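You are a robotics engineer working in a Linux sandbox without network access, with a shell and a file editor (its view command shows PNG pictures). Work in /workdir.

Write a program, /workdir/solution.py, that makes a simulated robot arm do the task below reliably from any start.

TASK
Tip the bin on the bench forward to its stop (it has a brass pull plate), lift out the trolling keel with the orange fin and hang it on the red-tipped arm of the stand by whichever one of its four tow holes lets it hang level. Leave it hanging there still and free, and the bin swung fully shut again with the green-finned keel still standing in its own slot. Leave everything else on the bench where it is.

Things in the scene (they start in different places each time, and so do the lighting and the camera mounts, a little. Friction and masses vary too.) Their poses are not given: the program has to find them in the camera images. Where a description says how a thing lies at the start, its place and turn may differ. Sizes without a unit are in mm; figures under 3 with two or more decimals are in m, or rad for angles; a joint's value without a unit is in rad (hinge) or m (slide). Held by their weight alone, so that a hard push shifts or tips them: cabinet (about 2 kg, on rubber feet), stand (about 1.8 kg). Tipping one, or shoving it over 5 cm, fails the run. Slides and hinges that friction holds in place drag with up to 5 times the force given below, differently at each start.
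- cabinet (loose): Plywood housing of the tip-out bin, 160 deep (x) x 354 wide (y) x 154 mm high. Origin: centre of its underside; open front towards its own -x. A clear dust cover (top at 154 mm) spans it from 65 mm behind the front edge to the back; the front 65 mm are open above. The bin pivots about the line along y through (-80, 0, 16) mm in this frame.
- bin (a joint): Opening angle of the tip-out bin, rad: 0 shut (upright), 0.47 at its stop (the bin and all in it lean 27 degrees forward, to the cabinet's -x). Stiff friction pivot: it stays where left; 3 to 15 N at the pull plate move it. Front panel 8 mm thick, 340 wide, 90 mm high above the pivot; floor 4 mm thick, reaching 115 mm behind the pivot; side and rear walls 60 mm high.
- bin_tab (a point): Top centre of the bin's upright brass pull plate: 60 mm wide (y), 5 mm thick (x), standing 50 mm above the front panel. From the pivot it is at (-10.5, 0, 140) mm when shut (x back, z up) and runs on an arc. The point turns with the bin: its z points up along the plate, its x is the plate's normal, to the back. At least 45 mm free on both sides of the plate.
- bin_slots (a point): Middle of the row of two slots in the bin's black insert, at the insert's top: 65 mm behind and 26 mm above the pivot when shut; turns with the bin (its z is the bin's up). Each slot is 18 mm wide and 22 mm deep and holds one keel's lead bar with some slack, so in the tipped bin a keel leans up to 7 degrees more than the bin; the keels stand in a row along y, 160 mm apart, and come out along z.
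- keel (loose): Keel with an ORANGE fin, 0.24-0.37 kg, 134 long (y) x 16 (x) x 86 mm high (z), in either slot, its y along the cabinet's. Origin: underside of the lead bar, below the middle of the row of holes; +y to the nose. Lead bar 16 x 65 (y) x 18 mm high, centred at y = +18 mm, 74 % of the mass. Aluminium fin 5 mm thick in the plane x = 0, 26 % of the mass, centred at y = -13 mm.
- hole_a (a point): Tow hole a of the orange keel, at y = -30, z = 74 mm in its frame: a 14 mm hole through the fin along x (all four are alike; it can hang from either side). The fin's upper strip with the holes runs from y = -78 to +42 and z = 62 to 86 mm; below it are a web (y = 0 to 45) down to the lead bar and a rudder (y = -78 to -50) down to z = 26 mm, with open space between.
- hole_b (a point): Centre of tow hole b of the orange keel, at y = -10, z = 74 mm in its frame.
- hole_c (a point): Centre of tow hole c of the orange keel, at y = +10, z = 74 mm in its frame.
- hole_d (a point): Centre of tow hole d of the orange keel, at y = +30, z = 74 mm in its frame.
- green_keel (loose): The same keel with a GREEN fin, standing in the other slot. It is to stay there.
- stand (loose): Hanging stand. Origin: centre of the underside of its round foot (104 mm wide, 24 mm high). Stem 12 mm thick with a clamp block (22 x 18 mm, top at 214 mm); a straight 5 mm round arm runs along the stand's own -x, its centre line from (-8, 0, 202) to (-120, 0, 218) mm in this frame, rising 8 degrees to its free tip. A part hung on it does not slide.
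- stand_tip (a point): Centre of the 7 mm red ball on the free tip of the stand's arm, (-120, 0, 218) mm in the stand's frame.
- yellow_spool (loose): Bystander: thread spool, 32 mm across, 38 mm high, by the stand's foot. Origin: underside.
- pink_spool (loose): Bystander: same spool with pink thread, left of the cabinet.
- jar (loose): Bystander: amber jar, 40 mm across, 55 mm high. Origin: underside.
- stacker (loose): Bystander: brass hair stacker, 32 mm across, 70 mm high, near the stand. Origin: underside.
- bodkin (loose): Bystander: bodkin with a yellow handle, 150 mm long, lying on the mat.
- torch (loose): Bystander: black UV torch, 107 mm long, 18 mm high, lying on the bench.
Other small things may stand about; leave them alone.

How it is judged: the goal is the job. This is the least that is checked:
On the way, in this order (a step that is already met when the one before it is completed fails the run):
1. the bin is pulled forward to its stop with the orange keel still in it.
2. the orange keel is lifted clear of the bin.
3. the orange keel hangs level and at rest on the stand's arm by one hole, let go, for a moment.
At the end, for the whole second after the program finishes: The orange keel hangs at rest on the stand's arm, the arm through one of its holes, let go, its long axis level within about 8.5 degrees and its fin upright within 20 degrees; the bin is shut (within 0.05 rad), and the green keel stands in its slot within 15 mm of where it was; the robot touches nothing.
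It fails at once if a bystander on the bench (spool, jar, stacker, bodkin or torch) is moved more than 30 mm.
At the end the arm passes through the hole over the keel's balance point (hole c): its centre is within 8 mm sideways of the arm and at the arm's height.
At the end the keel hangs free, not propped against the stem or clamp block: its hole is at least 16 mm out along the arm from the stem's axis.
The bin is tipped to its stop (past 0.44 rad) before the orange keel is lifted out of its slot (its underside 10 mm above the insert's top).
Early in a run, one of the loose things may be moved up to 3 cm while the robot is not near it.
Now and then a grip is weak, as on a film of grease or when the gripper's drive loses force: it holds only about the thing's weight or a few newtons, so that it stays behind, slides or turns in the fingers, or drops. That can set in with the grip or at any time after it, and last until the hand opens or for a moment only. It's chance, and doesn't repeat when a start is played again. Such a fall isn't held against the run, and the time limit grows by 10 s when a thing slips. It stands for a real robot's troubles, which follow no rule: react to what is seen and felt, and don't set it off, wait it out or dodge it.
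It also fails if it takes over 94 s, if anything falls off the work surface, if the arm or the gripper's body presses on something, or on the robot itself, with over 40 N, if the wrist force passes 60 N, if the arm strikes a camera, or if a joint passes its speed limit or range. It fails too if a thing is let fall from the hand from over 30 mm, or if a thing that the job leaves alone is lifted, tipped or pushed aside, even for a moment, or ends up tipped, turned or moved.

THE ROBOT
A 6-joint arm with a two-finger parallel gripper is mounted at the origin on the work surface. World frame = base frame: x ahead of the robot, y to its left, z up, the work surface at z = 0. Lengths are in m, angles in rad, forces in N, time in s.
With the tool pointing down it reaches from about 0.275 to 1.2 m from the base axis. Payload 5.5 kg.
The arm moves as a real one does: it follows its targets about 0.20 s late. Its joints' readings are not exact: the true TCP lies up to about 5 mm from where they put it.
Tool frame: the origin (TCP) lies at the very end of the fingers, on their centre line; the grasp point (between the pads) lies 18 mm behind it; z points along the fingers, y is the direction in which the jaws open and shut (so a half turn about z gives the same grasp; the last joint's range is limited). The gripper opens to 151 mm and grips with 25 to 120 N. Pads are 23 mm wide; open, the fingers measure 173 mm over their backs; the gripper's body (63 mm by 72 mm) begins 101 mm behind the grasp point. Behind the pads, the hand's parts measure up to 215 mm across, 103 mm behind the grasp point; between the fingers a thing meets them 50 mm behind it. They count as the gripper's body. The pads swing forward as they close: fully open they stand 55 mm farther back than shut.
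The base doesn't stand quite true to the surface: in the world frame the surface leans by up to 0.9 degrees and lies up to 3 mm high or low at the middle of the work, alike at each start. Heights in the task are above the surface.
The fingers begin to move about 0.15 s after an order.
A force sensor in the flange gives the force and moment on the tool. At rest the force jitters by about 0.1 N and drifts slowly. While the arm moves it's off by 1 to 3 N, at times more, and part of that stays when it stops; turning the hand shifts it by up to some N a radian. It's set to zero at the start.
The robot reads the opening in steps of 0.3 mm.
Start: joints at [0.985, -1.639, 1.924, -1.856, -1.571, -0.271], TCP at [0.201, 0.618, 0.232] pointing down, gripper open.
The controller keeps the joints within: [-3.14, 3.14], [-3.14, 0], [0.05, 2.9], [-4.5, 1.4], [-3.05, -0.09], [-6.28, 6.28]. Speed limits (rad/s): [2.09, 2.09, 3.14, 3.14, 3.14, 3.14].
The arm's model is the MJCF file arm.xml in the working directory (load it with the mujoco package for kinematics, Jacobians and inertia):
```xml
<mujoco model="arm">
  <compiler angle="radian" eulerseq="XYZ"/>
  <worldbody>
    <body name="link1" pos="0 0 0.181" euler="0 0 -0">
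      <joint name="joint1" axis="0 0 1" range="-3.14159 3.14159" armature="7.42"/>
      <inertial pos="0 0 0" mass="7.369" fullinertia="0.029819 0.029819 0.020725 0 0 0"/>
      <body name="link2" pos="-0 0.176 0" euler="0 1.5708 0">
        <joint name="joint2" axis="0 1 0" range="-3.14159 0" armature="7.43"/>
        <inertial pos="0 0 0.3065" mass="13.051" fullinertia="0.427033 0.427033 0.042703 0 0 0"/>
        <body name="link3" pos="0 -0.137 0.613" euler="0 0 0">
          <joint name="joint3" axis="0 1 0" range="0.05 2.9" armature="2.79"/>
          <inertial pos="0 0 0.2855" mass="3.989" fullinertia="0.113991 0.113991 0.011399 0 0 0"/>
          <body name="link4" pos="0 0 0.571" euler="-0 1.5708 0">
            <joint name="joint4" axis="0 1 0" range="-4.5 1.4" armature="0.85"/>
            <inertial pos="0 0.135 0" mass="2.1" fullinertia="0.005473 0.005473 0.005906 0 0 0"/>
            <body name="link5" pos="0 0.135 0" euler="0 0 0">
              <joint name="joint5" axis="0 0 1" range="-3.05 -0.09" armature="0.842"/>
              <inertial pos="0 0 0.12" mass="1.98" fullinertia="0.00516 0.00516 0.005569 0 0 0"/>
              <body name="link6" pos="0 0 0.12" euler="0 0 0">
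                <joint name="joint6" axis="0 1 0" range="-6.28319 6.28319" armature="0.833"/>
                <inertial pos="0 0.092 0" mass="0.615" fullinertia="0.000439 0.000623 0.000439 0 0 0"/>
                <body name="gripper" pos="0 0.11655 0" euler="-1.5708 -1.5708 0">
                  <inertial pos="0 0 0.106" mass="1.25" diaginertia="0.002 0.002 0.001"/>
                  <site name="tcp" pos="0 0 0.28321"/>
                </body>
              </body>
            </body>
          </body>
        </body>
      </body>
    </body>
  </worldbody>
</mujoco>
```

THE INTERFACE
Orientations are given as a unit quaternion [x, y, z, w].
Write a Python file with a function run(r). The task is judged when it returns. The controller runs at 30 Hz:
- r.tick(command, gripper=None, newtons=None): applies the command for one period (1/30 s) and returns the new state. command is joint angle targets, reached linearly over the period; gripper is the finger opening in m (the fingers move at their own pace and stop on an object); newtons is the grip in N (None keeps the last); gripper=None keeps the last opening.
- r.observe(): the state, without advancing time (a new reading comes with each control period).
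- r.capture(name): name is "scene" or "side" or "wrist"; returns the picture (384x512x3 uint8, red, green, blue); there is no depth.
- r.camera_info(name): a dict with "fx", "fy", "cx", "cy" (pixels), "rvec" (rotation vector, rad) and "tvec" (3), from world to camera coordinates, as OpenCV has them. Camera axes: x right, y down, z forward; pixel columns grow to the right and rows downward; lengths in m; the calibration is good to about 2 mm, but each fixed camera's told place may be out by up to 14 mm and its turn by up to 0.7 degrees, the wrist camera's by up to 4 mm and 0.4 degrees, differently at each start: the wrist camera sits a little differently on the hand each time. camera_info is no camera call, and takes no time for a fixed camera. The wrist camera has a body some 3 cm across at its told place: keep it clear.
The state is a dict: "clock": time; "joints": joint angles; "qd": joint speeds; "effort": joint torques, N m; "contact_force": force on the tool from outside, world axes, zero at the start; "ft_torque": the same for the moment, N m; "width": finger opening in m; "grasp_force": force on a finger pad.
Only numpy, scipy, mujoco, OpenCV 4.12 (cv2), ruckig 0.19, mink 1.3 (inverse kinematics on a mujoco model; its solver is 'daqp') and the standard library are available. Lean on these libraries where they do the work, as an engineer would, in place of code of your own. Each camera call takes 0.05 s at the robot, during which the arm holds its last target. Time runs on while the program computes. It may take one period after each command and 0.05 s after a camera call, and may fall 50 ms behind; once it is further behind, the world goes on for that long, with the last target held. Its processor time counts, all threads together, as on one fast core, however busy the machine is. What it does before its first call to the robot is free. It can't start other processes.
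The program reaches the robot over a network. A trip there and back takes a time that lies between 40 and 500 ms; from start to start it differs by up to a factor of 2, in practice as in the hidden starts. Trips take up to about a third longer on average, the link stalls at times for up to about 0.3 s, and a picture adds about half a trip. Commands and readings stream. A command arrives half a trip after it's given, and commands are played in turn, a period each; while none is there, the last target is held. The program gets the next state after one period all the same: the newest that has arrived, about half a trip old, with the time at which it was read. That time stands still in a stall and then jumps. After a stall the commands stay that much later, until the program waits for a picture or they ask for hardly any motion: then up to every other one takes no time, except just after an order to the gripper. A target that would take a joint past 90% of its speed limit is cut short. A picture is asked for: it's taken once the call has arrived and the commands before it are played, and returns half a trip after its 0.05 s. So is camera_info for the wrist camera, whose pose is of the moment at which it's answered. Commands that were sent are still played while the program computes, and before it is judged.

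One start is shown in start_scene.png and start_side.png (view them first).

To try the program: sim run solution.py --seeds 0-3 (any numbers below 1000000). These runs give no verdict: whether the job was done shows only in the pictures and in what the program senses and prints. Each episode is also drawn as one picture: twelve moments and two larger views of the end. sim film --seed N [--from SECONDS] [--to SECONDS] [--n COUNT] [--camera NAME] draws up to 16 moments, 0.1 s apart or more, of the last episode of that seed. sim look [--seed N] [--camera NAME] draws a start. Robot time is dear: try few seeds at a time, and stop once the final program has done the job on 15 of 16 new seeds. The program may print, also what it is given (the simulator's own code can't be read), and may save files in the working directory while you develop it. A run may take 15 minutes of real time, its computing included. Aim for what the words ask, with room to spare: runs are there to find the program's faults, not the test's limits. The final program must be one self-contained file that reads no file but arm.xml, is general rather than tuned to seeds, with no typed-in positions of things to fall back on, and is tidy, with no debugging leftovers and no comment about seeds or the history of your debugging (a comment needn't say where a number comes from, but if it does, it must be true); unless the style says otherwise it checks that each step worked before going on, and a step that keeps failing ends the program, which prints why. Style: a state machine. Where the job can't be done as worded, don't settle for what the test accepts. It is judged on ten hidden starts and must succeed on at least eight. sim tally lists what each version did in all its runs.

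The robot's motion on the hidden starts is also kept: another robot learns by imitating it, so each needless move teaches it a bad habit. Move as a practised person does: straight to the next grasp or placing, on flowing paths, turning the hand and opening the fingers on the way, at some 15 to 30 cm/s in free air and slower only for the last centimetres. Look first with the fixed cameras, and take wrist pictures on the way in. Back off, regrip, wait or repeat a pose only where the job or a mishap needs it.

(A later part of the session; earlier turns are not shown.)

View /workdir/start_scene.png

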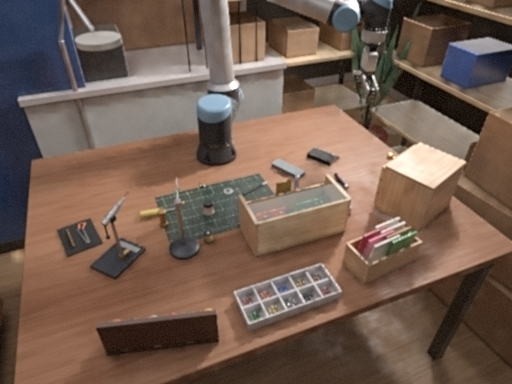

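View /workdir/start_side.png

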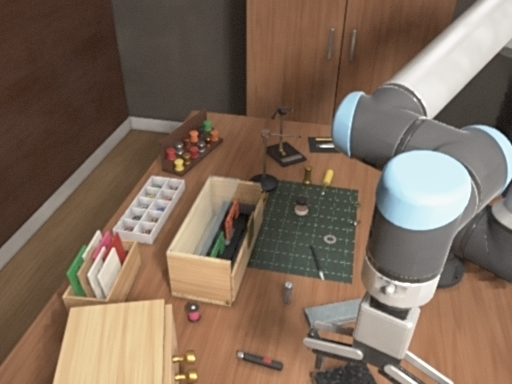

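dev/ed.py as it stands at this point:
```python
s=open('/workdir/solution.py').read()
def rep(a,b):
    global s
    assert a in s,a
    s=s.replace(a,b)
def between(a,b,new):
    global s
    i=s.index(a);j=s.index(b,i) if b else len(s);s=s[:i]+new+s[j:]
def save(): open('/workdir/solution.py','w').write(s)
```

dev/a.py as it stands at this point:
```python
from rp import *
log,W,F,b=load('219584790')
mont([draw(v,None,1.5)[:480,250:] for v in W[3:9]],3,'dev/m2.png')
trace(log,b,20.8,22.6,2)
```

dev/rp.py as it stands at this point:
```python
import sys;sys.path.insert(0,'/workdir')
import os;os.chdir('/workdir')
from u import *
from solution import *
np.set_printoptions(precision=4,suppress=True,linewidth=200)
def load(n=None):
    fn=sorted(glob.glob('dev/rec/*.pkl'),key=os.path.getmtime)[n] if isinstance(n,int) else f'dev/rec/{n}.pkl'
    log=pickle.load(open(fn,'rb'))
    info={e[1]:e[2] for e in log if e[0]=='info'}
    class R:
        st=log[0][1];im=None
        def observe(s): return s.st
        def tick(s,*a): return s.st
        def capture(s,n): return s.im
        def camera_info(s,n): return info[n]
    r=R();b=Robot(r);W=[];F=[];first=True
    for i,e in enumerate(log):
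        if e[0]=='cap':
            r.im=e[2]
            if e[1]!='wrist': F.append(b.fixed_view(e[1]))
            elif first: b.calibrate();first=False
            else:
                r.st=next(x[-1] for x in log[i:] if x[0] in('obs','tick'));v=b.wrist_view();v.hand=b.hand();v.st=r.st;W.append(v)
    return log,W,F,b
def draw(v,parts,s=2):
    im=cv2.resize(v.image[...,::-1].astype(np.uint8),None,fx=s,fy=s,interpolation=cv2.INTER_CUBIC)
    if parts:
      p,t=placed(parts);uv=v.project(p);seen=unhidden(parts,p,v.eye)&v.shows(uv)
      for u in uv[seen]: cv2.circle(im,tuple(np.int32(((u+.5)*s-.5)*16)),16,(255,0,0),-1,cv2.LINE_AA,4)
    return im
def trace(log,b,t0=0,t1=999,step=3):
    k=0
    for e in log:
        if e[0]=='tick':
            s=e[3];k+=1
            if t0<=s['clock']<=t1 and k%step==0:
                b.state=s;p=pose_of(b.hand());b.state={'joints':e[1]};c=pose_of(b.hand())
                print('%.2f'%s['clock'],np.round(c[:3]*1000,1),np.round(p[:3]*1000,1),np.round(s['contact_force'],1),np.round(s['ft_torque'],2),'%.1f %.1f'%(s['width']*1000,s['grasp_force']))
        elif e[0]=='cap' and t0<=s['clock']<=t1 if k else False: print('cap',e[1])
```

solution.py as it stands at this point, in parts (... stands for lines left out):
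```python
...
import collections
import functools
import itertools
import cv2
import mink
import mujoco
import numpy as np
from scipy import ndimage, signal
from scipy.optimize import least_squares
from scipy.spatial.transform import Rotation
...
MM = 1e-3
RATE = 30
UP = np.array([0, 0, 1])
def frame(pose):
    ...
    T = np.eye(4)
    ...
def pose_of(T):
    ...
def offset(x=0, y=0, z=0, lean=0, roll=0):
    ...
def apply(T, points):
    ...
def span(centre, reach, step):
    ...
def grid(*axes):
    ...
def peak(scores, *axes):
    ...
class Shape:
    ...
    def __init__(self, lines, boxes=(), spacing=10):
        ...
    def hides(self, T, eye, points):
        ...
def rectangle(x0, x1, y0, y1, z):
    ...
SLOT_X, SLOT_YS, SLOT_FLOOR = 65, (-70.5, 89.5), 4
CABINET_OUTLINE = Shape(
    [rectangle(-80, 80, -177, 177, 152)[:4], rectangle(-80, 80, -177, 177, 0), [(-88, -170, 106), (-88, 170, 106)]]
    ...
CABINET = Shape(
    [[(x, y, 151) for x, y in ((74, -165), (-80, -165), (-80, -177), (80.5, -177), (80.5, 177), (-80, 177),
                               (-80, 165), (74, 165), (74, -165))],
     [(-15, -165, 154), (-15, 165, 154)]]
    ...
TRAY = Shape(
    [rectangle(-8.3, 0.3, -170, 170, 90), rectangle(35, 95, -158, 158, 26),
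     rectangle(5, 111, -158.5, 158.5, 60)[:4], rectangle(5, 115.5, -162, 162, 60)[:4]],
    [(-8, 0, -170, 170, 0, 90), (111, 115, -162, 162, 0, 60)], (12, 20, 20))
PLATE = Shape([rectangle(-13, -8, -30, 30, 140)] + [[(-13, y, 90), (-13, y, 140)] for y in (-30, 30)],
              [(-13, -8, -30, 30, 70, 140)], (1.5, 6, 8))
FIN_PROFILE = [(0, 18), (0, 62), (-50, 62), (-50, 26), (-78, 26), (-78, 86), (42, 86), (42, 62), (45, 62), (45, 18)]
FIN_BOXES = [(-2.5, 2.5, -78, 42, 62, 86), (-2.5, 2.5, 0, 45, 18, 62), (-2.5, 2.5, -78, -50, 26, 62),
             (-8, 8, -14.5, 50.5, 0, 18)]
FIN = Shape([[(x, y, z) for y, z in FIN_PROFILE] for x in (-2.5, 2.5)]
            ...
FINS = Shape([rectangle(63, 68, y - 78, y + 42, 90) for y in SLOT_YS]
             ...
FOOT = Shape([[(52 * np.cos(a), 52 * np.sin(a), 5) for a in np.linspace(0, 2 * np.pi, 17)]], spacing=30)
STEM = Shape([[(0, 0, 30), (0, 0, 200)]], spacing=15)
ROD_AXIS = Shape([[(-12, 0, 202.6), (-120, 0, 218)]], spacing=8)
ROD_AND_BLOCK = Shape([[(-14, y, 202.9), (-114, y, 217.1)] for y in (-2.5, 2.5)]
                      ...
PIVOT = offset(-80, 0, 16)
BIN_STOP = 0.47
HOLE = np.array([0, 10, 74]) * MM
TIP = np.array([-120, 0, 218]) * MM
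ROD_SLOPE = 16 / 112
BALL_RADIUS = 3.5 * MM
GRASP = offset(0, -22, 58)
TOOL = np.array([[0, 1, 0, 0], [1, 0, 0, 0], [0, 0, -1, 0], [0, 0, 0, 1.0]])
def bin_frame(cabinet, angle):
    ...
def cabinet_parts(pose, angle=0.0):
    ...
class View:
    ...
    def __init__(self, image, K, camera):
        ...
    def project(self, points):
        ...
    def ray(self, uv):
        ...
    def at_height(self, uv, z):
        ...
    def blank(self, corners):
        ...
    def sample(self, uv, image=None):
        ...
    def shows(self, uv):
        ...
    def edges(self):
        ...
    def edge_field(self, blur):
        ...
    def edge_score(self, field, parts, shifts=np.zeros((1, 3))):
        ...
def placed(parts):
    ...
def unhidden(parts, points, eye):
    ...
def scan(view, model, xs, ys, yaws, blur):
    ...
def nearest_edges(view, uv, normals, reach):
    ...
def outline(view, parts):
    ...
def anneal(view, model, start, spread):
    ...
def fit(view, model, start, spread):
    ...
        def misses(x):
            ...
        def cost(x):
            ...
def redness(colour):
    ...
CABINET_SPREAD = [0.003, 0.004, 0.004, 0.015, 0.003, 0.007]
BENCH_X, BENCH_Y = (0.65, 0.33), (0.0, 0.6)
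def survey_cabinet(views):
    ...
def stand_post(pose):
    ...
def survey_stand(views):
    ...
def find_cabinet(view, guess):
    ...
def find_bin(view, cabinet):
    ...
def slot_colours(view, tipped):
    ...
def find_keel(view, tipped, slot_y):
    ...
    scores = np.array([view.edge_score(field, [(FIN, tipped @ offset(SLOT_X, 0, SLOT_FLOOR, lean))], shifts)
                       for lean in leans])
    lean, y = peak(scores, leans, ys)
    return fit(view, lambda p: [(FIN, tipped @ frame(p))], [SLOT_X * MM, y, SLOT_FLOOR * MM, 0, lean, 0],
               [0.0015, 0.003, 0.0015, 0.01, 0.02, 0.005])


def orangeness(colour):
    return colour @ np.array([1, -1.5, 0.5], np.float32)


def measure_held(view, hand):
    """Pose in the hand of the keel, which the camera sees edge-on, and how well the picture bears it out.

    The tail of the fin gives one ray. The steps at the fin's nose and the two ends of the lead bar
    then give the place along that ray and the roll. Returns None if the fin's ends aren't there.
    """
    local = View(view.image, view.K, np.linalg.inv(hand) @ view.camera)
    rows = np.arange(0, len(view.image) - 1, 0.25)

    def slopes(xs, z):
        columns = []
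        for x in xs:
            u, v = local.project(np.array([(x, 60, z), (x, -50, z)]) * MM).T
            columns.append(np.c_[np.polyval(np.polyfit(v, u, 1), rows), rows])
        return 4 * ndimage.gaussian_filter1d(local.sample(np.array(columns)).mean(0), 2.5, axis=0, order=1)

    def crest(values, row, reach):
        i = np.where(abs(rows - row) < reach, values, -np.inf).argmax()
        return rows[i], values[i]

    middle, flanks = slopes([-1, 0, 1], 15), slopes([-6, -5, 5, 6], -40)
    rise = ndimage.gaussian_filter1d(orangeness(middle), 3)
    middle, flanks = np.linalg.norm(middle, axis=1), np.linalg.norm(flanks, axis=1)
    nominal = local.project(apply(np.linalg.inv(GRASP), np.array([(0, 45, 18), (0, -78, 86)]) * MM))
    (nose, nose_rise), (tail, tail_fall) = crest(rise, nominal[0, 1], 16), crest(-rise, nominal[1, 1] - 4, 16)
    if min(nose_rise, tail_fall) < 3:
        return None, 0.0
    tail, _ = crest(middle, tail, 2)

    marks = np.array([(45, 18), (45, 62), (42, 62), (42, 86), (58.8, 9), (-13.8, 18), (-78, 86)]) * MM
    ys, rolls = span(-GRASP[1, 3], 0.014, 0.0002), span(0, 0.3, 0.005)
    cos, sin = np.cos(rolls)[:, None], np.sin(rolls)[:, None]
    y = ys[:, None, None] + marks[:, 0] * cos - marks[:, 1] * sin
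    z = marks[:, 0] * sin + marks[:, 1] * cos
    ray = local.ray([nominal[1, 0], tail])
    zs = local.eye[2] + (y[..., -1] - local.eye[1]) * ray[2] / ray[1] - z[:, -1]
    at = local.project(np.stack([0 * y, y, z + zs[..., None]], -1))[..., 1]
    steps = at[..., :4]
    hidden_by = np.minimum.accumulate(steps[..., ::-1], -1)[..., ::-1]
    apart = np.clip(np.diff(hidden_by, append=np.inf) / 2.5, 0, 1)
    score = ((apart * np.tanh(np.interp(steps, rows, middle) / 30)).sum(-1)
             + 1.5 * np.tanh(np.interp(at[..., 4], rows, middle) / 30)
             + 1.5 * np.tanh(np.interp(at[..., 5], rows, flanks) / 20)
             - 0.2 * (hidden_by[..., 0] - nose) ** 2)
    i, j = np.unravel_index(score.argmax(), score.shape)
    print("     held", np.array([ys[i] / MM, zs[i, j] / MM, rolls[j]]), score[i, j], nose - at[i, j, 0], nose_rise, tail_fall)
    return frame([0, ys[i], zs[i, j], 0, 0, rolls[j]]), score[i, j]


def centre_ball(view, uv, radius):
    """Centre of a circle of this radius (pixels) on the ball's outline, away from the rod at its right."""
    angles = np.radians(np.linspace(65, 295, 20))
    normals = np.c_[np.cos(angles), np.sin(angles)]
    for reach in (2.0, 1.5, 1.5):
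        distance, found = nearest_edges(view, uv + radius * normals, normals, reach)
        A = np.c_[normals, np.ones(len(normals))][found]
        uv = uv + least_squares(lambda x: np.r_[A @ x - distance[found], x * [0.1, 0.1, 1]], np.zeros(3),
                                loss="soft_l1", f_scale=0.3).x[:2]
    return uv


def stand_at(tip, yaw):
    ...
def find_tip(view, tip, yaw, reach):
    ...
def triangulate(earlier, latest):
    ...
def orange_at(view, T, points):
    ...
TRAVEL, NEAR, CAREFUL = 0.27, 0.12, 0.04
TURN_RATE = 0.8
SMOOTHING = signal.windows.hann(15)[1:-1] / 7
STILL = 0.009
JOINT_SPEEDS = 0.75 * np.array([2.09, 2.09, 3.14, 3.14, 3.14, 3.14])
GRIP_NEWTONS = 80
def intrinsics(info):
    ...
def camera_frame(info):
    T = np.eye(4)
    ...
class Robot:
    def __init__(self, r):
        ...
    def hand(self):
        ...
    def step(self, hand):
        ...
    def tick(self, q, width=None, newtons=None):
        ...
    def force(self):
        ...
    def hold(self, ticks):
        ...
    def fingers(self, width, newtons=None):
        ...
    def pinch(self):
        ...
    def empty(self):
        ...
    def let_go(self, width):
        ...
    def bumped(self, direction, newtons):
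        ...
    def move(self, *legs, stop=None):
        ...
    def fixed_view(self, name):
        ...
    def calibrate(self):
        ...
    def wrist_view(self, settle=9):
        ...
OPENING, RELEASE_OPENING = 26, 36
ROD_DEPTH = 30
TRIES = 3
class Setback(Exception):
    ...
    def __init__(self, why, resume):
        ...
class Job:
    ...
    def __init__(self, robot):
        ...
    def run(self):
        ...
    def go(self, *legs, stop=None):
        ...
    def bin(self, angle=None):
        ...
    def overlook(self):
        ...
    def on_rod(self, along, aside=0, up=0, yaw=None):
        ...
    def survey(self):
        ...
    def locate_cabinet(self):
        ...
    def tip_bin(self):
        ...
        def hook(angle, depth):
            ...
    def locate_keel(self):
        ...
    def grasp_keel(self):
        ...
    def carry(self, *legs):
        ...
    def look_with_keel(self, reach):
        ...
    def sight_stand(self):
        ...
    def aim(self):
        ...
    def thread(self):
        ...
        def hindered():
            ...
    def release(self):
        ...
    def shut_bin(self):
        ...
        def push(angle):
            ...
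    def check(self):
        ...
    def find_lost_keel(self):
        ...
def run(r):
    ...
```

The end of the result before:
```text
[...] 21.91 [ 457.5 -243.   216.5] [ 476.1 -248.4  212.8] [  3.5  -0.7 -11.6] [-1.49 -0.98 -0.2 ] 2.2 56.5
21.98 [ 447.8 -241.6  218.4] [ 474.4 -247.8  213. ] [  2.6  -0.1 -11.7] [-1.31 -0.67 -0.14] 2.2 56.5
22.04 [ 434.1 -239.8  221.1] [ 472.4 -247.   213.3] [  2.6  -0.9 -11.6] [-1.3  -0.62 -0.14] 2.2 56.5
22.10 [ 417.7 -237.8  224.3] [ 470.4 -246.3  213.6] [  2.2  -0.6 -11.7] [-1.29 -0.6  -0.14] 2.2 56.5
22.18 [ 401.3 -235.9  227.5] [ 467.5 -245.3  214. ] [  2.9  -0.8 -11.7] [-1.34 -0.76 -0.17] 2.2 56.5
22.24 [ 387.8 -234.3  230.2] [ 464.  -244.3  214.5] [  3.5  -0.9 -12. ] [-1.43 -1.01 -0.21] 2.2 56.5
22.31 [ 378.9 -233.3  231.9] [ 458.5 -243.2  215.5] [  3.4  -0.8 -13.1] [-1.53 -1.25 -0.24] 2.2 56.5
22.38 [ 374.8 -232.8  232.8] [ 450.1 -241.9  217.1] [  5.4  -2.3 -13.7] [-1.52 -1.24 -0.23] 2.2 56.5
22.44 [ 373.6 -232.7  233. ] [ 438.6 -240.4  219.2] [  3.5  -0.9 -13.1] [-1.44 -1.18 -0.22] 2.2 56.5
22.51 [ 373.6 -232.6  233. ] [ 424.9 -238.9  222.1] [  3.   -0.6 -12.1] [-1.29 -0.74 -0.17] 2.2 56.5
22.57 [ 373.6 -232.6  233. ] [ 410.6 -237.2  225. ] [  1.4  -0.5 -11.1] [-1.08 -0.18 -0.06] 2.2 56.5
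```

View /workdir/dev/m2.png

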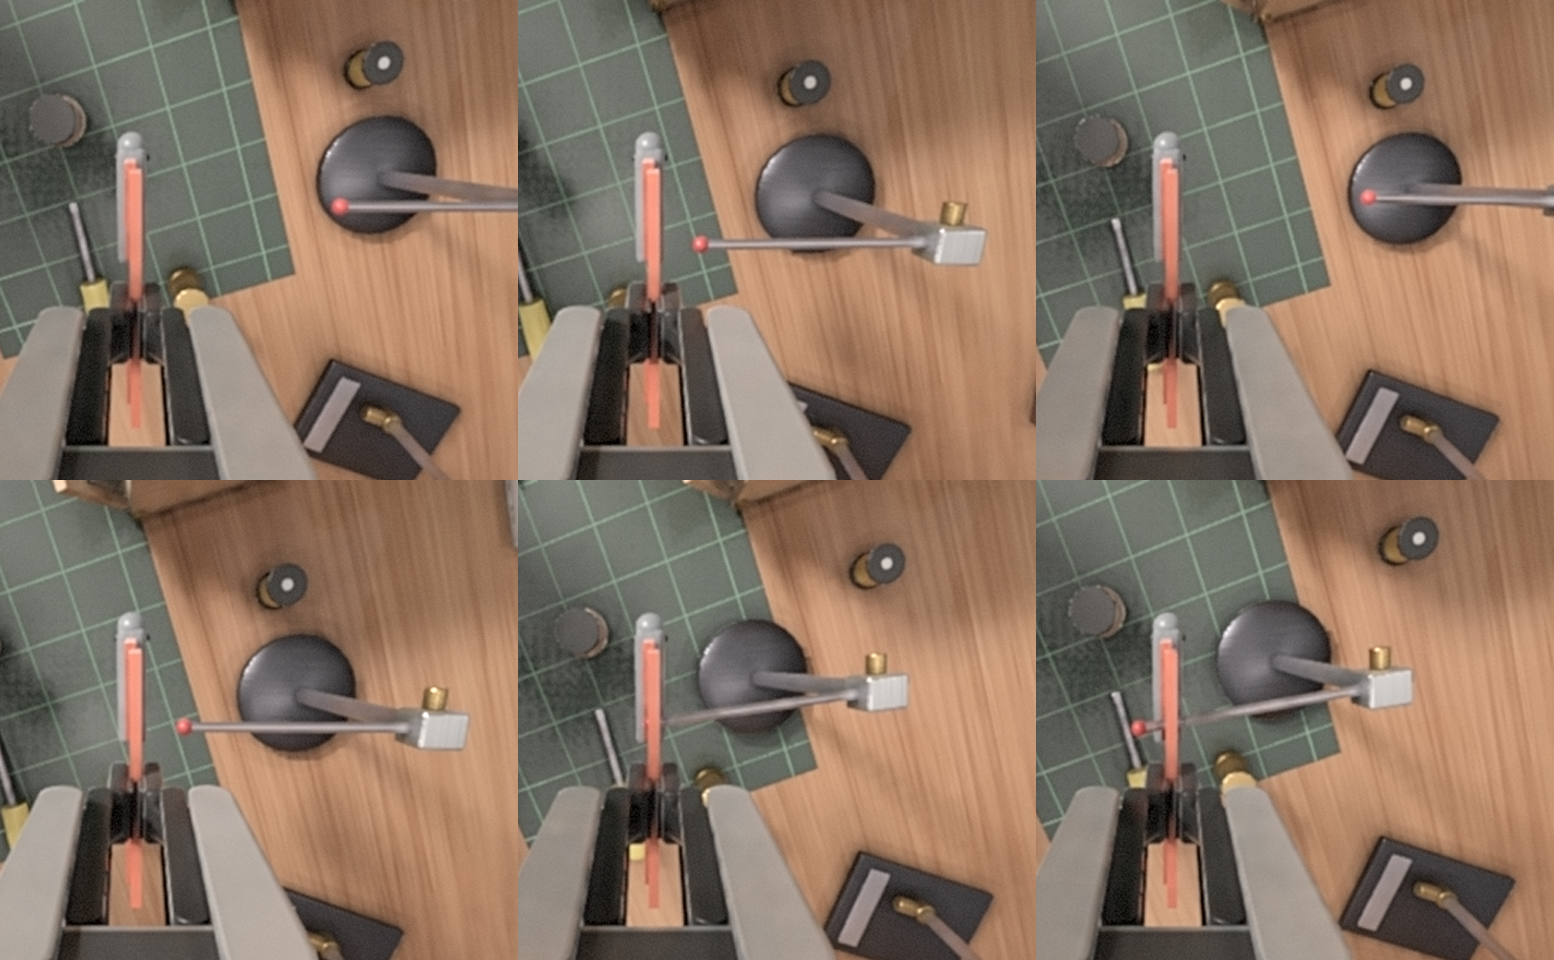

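```bash
cd /workdir/dev; python - <<'E'
from ed import *
between("def orangeness(","def centre_ball(",'''def measure_held(view, hand):
    """Pose in the hand of the keel, which the camera sees edge-on, and how well the picture bears it out.

    The tail of the fin gives one ray. The steps at the fin's nose and the two ends of the lead bar
    then give the place along that ray and the roll.
    """
    local = View(view.image, view.K, np.linalg.inv(hand) @ view.camera)
    rows = np.arange(0, len(view.image) - 1, 0.25)

    def profile(xs, z):
        columns = []
        for x in xs:
            u, v = local.project(np.array([(x, 60, z), (x, -50, z)]) * MM).T
            columns.append(np.c_[np.polyval(np.polyfit(v, u, 1), rows), rows])
        return local.sample(np.array(columns)).mean(0)

    def slope(values, blur=2.5):
        return 4 * ndimage.gaussian_filter1d(values, blur, axis=0, order=1)

    def crest(values, row, reach):
        i = np.where(abs(rows - row) < reach, values, -np.inf).argmax()
        return rows[i], values[i]

    colours = profile([-1, 0, 1], 15)
    middle = np.linalg.norm(slope(colours), axis=1)
    flanks = np.linalg.norm(slope(profile([-6, -5, 5, 6], -40)), axis=1)
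    orange = colours @ [1, -1.5, 0.5]
    top, end = local.project(apply(np.linalg.inv(GRASP), np.array([(0, 22, 86), (0, -78, 86)]) * MM))
    level = np.median(orange[abs(rows - top[1]) < 8])
    grey = rows[(rows < top[1]) & (orange < 0.3 * level)]
    tail, fall = crest(-slope(orange, 4), end[1] - 4, 16)
    if level < 30 or fall < 2.5 or not len(grey):
        return None, 0.0
    nose, tail = grey[-1], crest(middle, tail, 2)[0]

    marks = np.array([(45, 18), (45, 62), (42, 62), (42, 86), (58.8, 9), (-13.8, 18), (-78, 86)]) * MM
    ys, rolls = span(-GRASP[1, 3], 0.014, 0.0002), span(0, 0.3, 0.005)
    cos, sin = np.cos(rolls)[:, None], np.sin(rolls)[:, None]
    y = ys[:, None, None] + marks[:, 0] * cos - marks[:, 1] * sin
    z = marks[:, 0] * sin + marks[:, 1] * cos
    ray = local.ray([end[0], tail])
    zs = local.eye[2] + (y[..., -1] - local.eye[1]) * ray[2] / ray[1] - z[:, -1]
    at = local.project(np.stack([0 * y, y, z + zs[..., None]], -1))[..., 1]
    steps = np.minimum.accumulate(at[..., 3::-1], -1)[..., ::-1]
    apart = np.clip(np.diff(steps, append=np.inf) / 2.5, 0, 1)
    score = ((apart * np.tanh(np.interp(steps, rows, middle) / 30)).sum(-1)
             + 1.5 * np.tanh(np.interp(at[..., 4], rows, middle) / 30)
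             + 1.5 * np.tanh(np.interp(at[..., 5], rows, flanks) / 20)
             - 0.2 * (steps[..., 0] - nose) ** 2)
    i, j = np.unravel_index(score.argmax(), score.shape)
    print("     held", np.array([ys[i] / MM, zs[i, j] / MM, rolls[j], score[i, j], nose - at[i, j, 0], level, fall]).round(3))
    return frame([0, ys[i], zs[i, j], 0, 0, rolls[j]]), score[i, j]


''')
save()
E
cd ..; cat > dev/b3.py <<'E'
from rp import *
for fn in sorted(glob.glob('dev/rec/*.pkl'),key=os.path.getmtime):
    n=os.path.basename(fn)[:-4];log,W,F,b=load(n)
    H=[v for v in W if .001<v.st['width']<.006]
    if H: print(n)
    for v in H:
        if measure_held(v,v.hand)[0] is None: print('     None')
E
python dev/b3.py
```

```text
2183930
     held [ 17.8   -64.666  -0.015   2.343  -0.627  71.846   8.008]
     held [ 18.    -64.312  -0.01    4.457  -0.533  72.897   7.42 ]
     held [ 18.    -64.003  -0.01    3.766  -0.557  72.879  12.231]
     held [ 18.    -64.621  -0.01    3.418  -0.509  72.372   7.068]
2187095
     held [ 22.4   -63.299   0.005   5.497   0.243  70.113  10.486]
     held [ 22.6   -63.631   0.005   4.871   0.265  70.693   4.835]
     held [ 22.6   -63.631   0.005   5.513   0.265  70.24    4.412]
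219259351
     held [ 22.2   -58.439   0.      4.555   0.314  69.418   8.795]
     held [ 22.    -59.635   0.      4.916   0.134  71.057   5.17 ]
     held [ 22.8   -58.326   0.01    5.364   0.565  70.694   4.924]
219307609
     held [ 21.2   -60.246  -0.005   4.578   0.042  68.055  10.273]
     held [ 21.4   -59.956  -0.005   4.463   0.277  70.689   8.142]
     held [ 20.8   -60.282  -0.01    4.093   0.164  68.41    7.934]
219310126
     held [ 23.4   -59.641   0.005   4.379  -0.176  75.088   7.775]
     held [ 23.4   -60.254   0.005   4.546   0.11   76.391   7.416]
     held [ 23.6   -57.831   0.005   5.068  -0.024  76.08    6.379]
219310439
     held [ 23.4   -62.825   0.02    5.369  -0.382  74.909  10.186]
     held [ 23.6   -60.655   0.02    4.183  -0.254  76.145   9.306]
     held [ 23.4   -60.416   0.015   3.841  -0.64   76.144   7.926]
219346499
     held [ 22.    -59.332   0.      4.852  -0.099  72.801   5.982]
     held [ 21.8   -59.387  -0.005   4.723  -0.472  73.537   5.544]
     held [ 22.6   -58.693   0.005   5.282  -0.001  71.938   5.922]
     held [ 21.8   -59.387  -0.005   4.859  -0.472  73.412   5.796]
     held [ 22.6   -58.391   0.005   4.775  -0.27   71.502   5.56 ]
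219584790
     held [ 21.2   -61.235  -0.01    3.667   0.745  75.426   7.907]
     held [ 20.8   -61.875  -0.015   3.678   0.408  78.171   9.408]
     held [ 21.2   -61.235  -0.01    3.603   0.245  72.872   7.273]
     held [ 21.6   -61.203  -0.005   3.249   1.373  77.44    8.836]
     held [ 20.8   -61.569  -0.015   3.887   0.387  75.089   7.546]
     held [ 20.    -61.691  -0.035   2.957   0.375  74.556   7.092]
     held [ 19.8   -61.709  -0.04    3.01   -0.007  75.331   7.147]
219616796
     held [ 20.6   -59.416  -0.01    4.743   0.303  71.198   5.363]
     held [ 20.4   -59.403  -0.01    4.27    0.298  74.107   5.999]
     held [ 20.6   -58.817  -0.01    5.278   0.261  72.466   5.599]
219618164
     held [ 21.8   -58.992   0.      5.1     0.098  68.436  10.863]
     held [ 21.8   -58.992   0.      5.013   0.348  68.667  11.441]
     held [ 22.6   -58.81    0.015   5.062  -0.034  68.566   7.508]
219620401
     held [ 20.6   -73.984  -0.01    4.832   0.373  68.574   8.252]
     held [ 21.    -71.97   -0.005   4.964   0.611  68.91    4.852]
     held [ 21.    -72.639  -0.005   5.32    0.653  68.745   8.688]
219645691
     held [ 21.8   -62.166  -0.01    4.427   0.106  65.958  10.061]
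     held [ 21.8   -62.475  -0.01    4.598   0.125  68.4     5.957]
     held [ 21.8   -61.857  -0.01    4.8     0.336  69.529   8.196]
```

```bash
cd /workdir; cat > dev/a.py <<'E'
from rp import *
ims=[]
for n in ('219310439','219310126','219620401','219259351'):
  log,W,F,b=load(n)
  for v in [v for v in W if .001<v.st['width']<.006]:
    h,s=measure_held(v,v.hand);u=v.project(apply(v.hand@h,np.array([0,-78,86])*MM));im=draw(v,None,10)
    cv2.circle(im,tuple(((u+.5)*10).astype(int).tolist()),2,(255,0,0),-1);ims.append(im[2600:3000,round(u[0])*10-150:round(u[0])*10+150])
mont(ims,6,'dev/m1.png')
E
python dev/a.py >/dev/null
```

View /workdir/dev/m1.png

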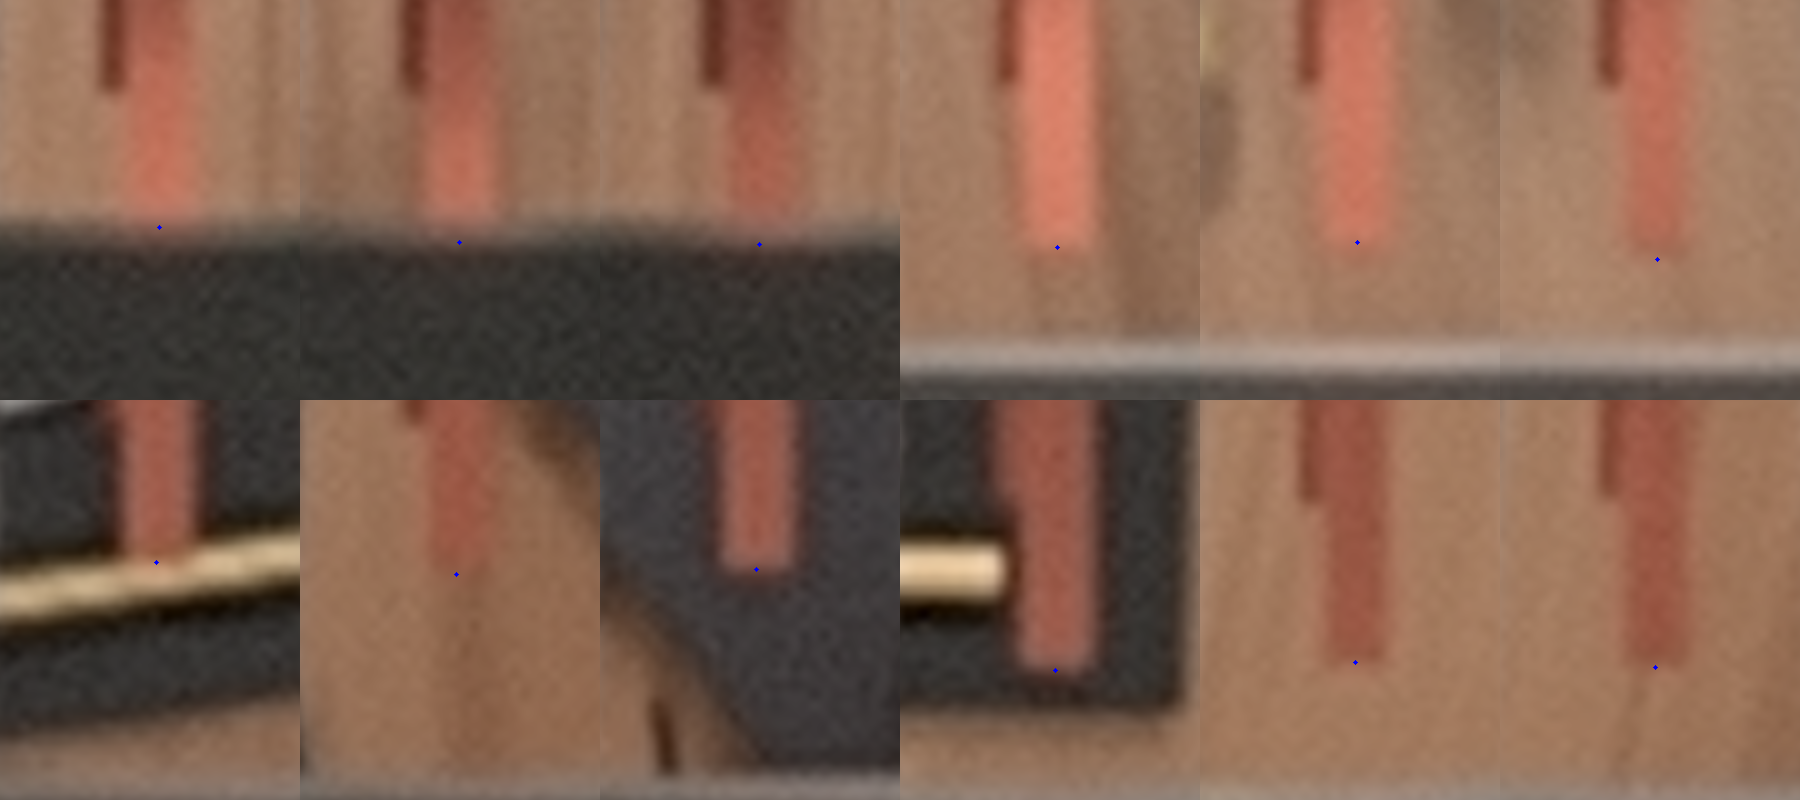

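```bash
cd /workdir/dev; cp ../solution.py v2.py; python - <<'E'
from ed import *
rep("def centre_ball(",'''def find_hung_keel(view, expected):
    """Roll of the keel that hangs about where expected, and the fit's support, from a fixed camera."""
    shifts = grid([0], span(0, 0.03, 0.003), span(0, 0.03, 0.003)).reshape(-1, 3)
    face = grid([0], span(-18, 55, 5), span(56, 30, 5)).reshape(-1, 3) * MM
    solid = ((face[:, None] > FIN.boxes[:3, :, 0]) & (face[:, None] < FIN.boxes[:3, :, 1])).all(-1).any(-1)
    red = redness(view.sample(view.project(apply(expected, face + shifts[:, None]))))
    contrast = red[:, solid].mean(1) - red[:, ~solid].mean(1) / 2
    p, support = fit(view, lambda p: [(FIN, expected @ frame(p))], [*shifts[contrast.argmax()], 0, 0, 0],
                     [0.001, 0.004, 0.004, 0.1, 0.03, 0.06])
    return p[5], support


def centre_ball(''')
save()
E
cd ..; cat > dev/a.py <<'E'
from rp import *
ims=[]
for n in '219259351 219307609 219310126 219310439 219346499 219616796 219618164 219620401 219645691'.split():
  log,W,F,b=load(n);v=[v for v in W if .001<v.st['width']<.006][-1];K=v.hand@measure_held(v,v.hand)[0]
  print(n,find_hung_keel(F[-1],K),find_hung_keel(F[0],K),find_hung_keel(F[-1],K@offset(roll=.1)))
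  u=F[-1].project(K[:3,3]).astype(int);ims.append(draw(F[-1],None,6)[(u[1]-40)*6:(u[1]+20)*6,(u[0]-45)*6:(u[0]+35)*6])
mont(ims,3,'dev/m1.png')
E
python dev/a.py | grep -v held
```

View /workdir/dev/m1.png

```text
219259351 (np.float64(-0.004368072918421675), np.float64(0.8220338983050848)) (np.float64(-0.015805824092353263), np.float64(0.19469026548672566)) (np.float64(-0.09837682487423777), np.float64(0.7981651376146789))
219307609 (np.float64(-0.019360873331738176), np.float64(0.6371681415929203)) (np.float64(-0.06886491463449514), np.float64(0.4642857142857143)) (np.float64(-0.10617639445280677), np.float64(0.672566371681416))
219310126 (np.float64(-0.03280799334331625), np.float64(0.6851851851851852)) (np.float64(0.023900592088414257), np.float64(0.6637168141592921)) (np.float64(-0.11985318390820471), np.float64(0.6388888888888888))
219310439 (np.float64(0.03344949654660708), np.float64(0.7256637168141593)) (np.float64(0.029404459950555517), np.float64(0.36283185840707965)) (np.float64(-0.05363066185485519), np.float64(0.7542372881355932))
219346499 (np.float64(-0.06890588318612208), np.float64(0.5714285714285714)) (np.float64(-0.0804832343955172), np.float64(0.19469026548672566)) (np.float64(-0.0916871939195619), np.float64(0.7168141592920354))
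219616796 (np.float64(0.03343533442172383), np.float64(0.5925925925925926)) (np.float64(0.11868097350756254), np.float64(0.48672566371681414)) (np.float64(-0.0565733051369794), np.float64(0.6111111111111112))
219618164 (np.float64(-0.012793957853307386), np.float64(0.8818181818181818)) (np.float64(-0.023044269582078662), np.float64(0.12389380530973451)) (np.float64(-0.11282353741253684), np.float64(0.8991596638655462))
219620401 (np.float64(-0.036102907918566185), np.float64(0.7706422018348624)) (np.float64(0.044046547883002295), np.float64(0.23728813559322035)) (np.float64(-0.1257185565727609), np.float64(0.7962962962962963))
219645691 (np.float64(-0.013010011266046428), np.float64(0.7079646017699115)) (np.float64(0.023639292167482822), np.float64(0.3898305084745763)) (np.float64(-0.08539967070745841), np.float64(0.7345132743362832))
```

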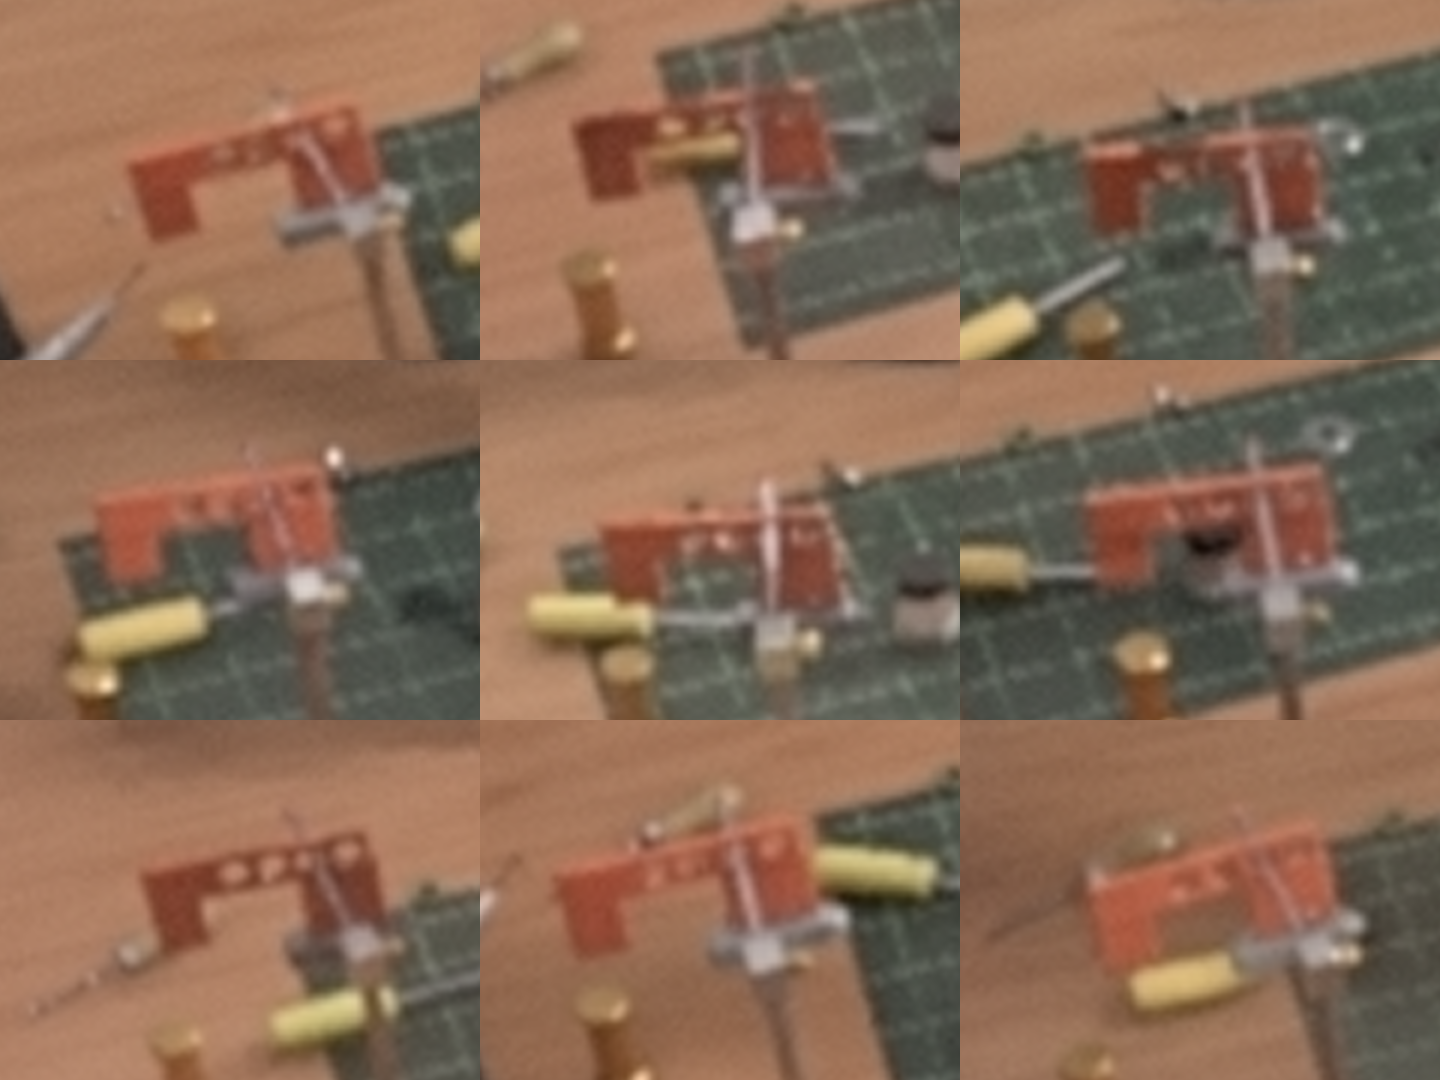

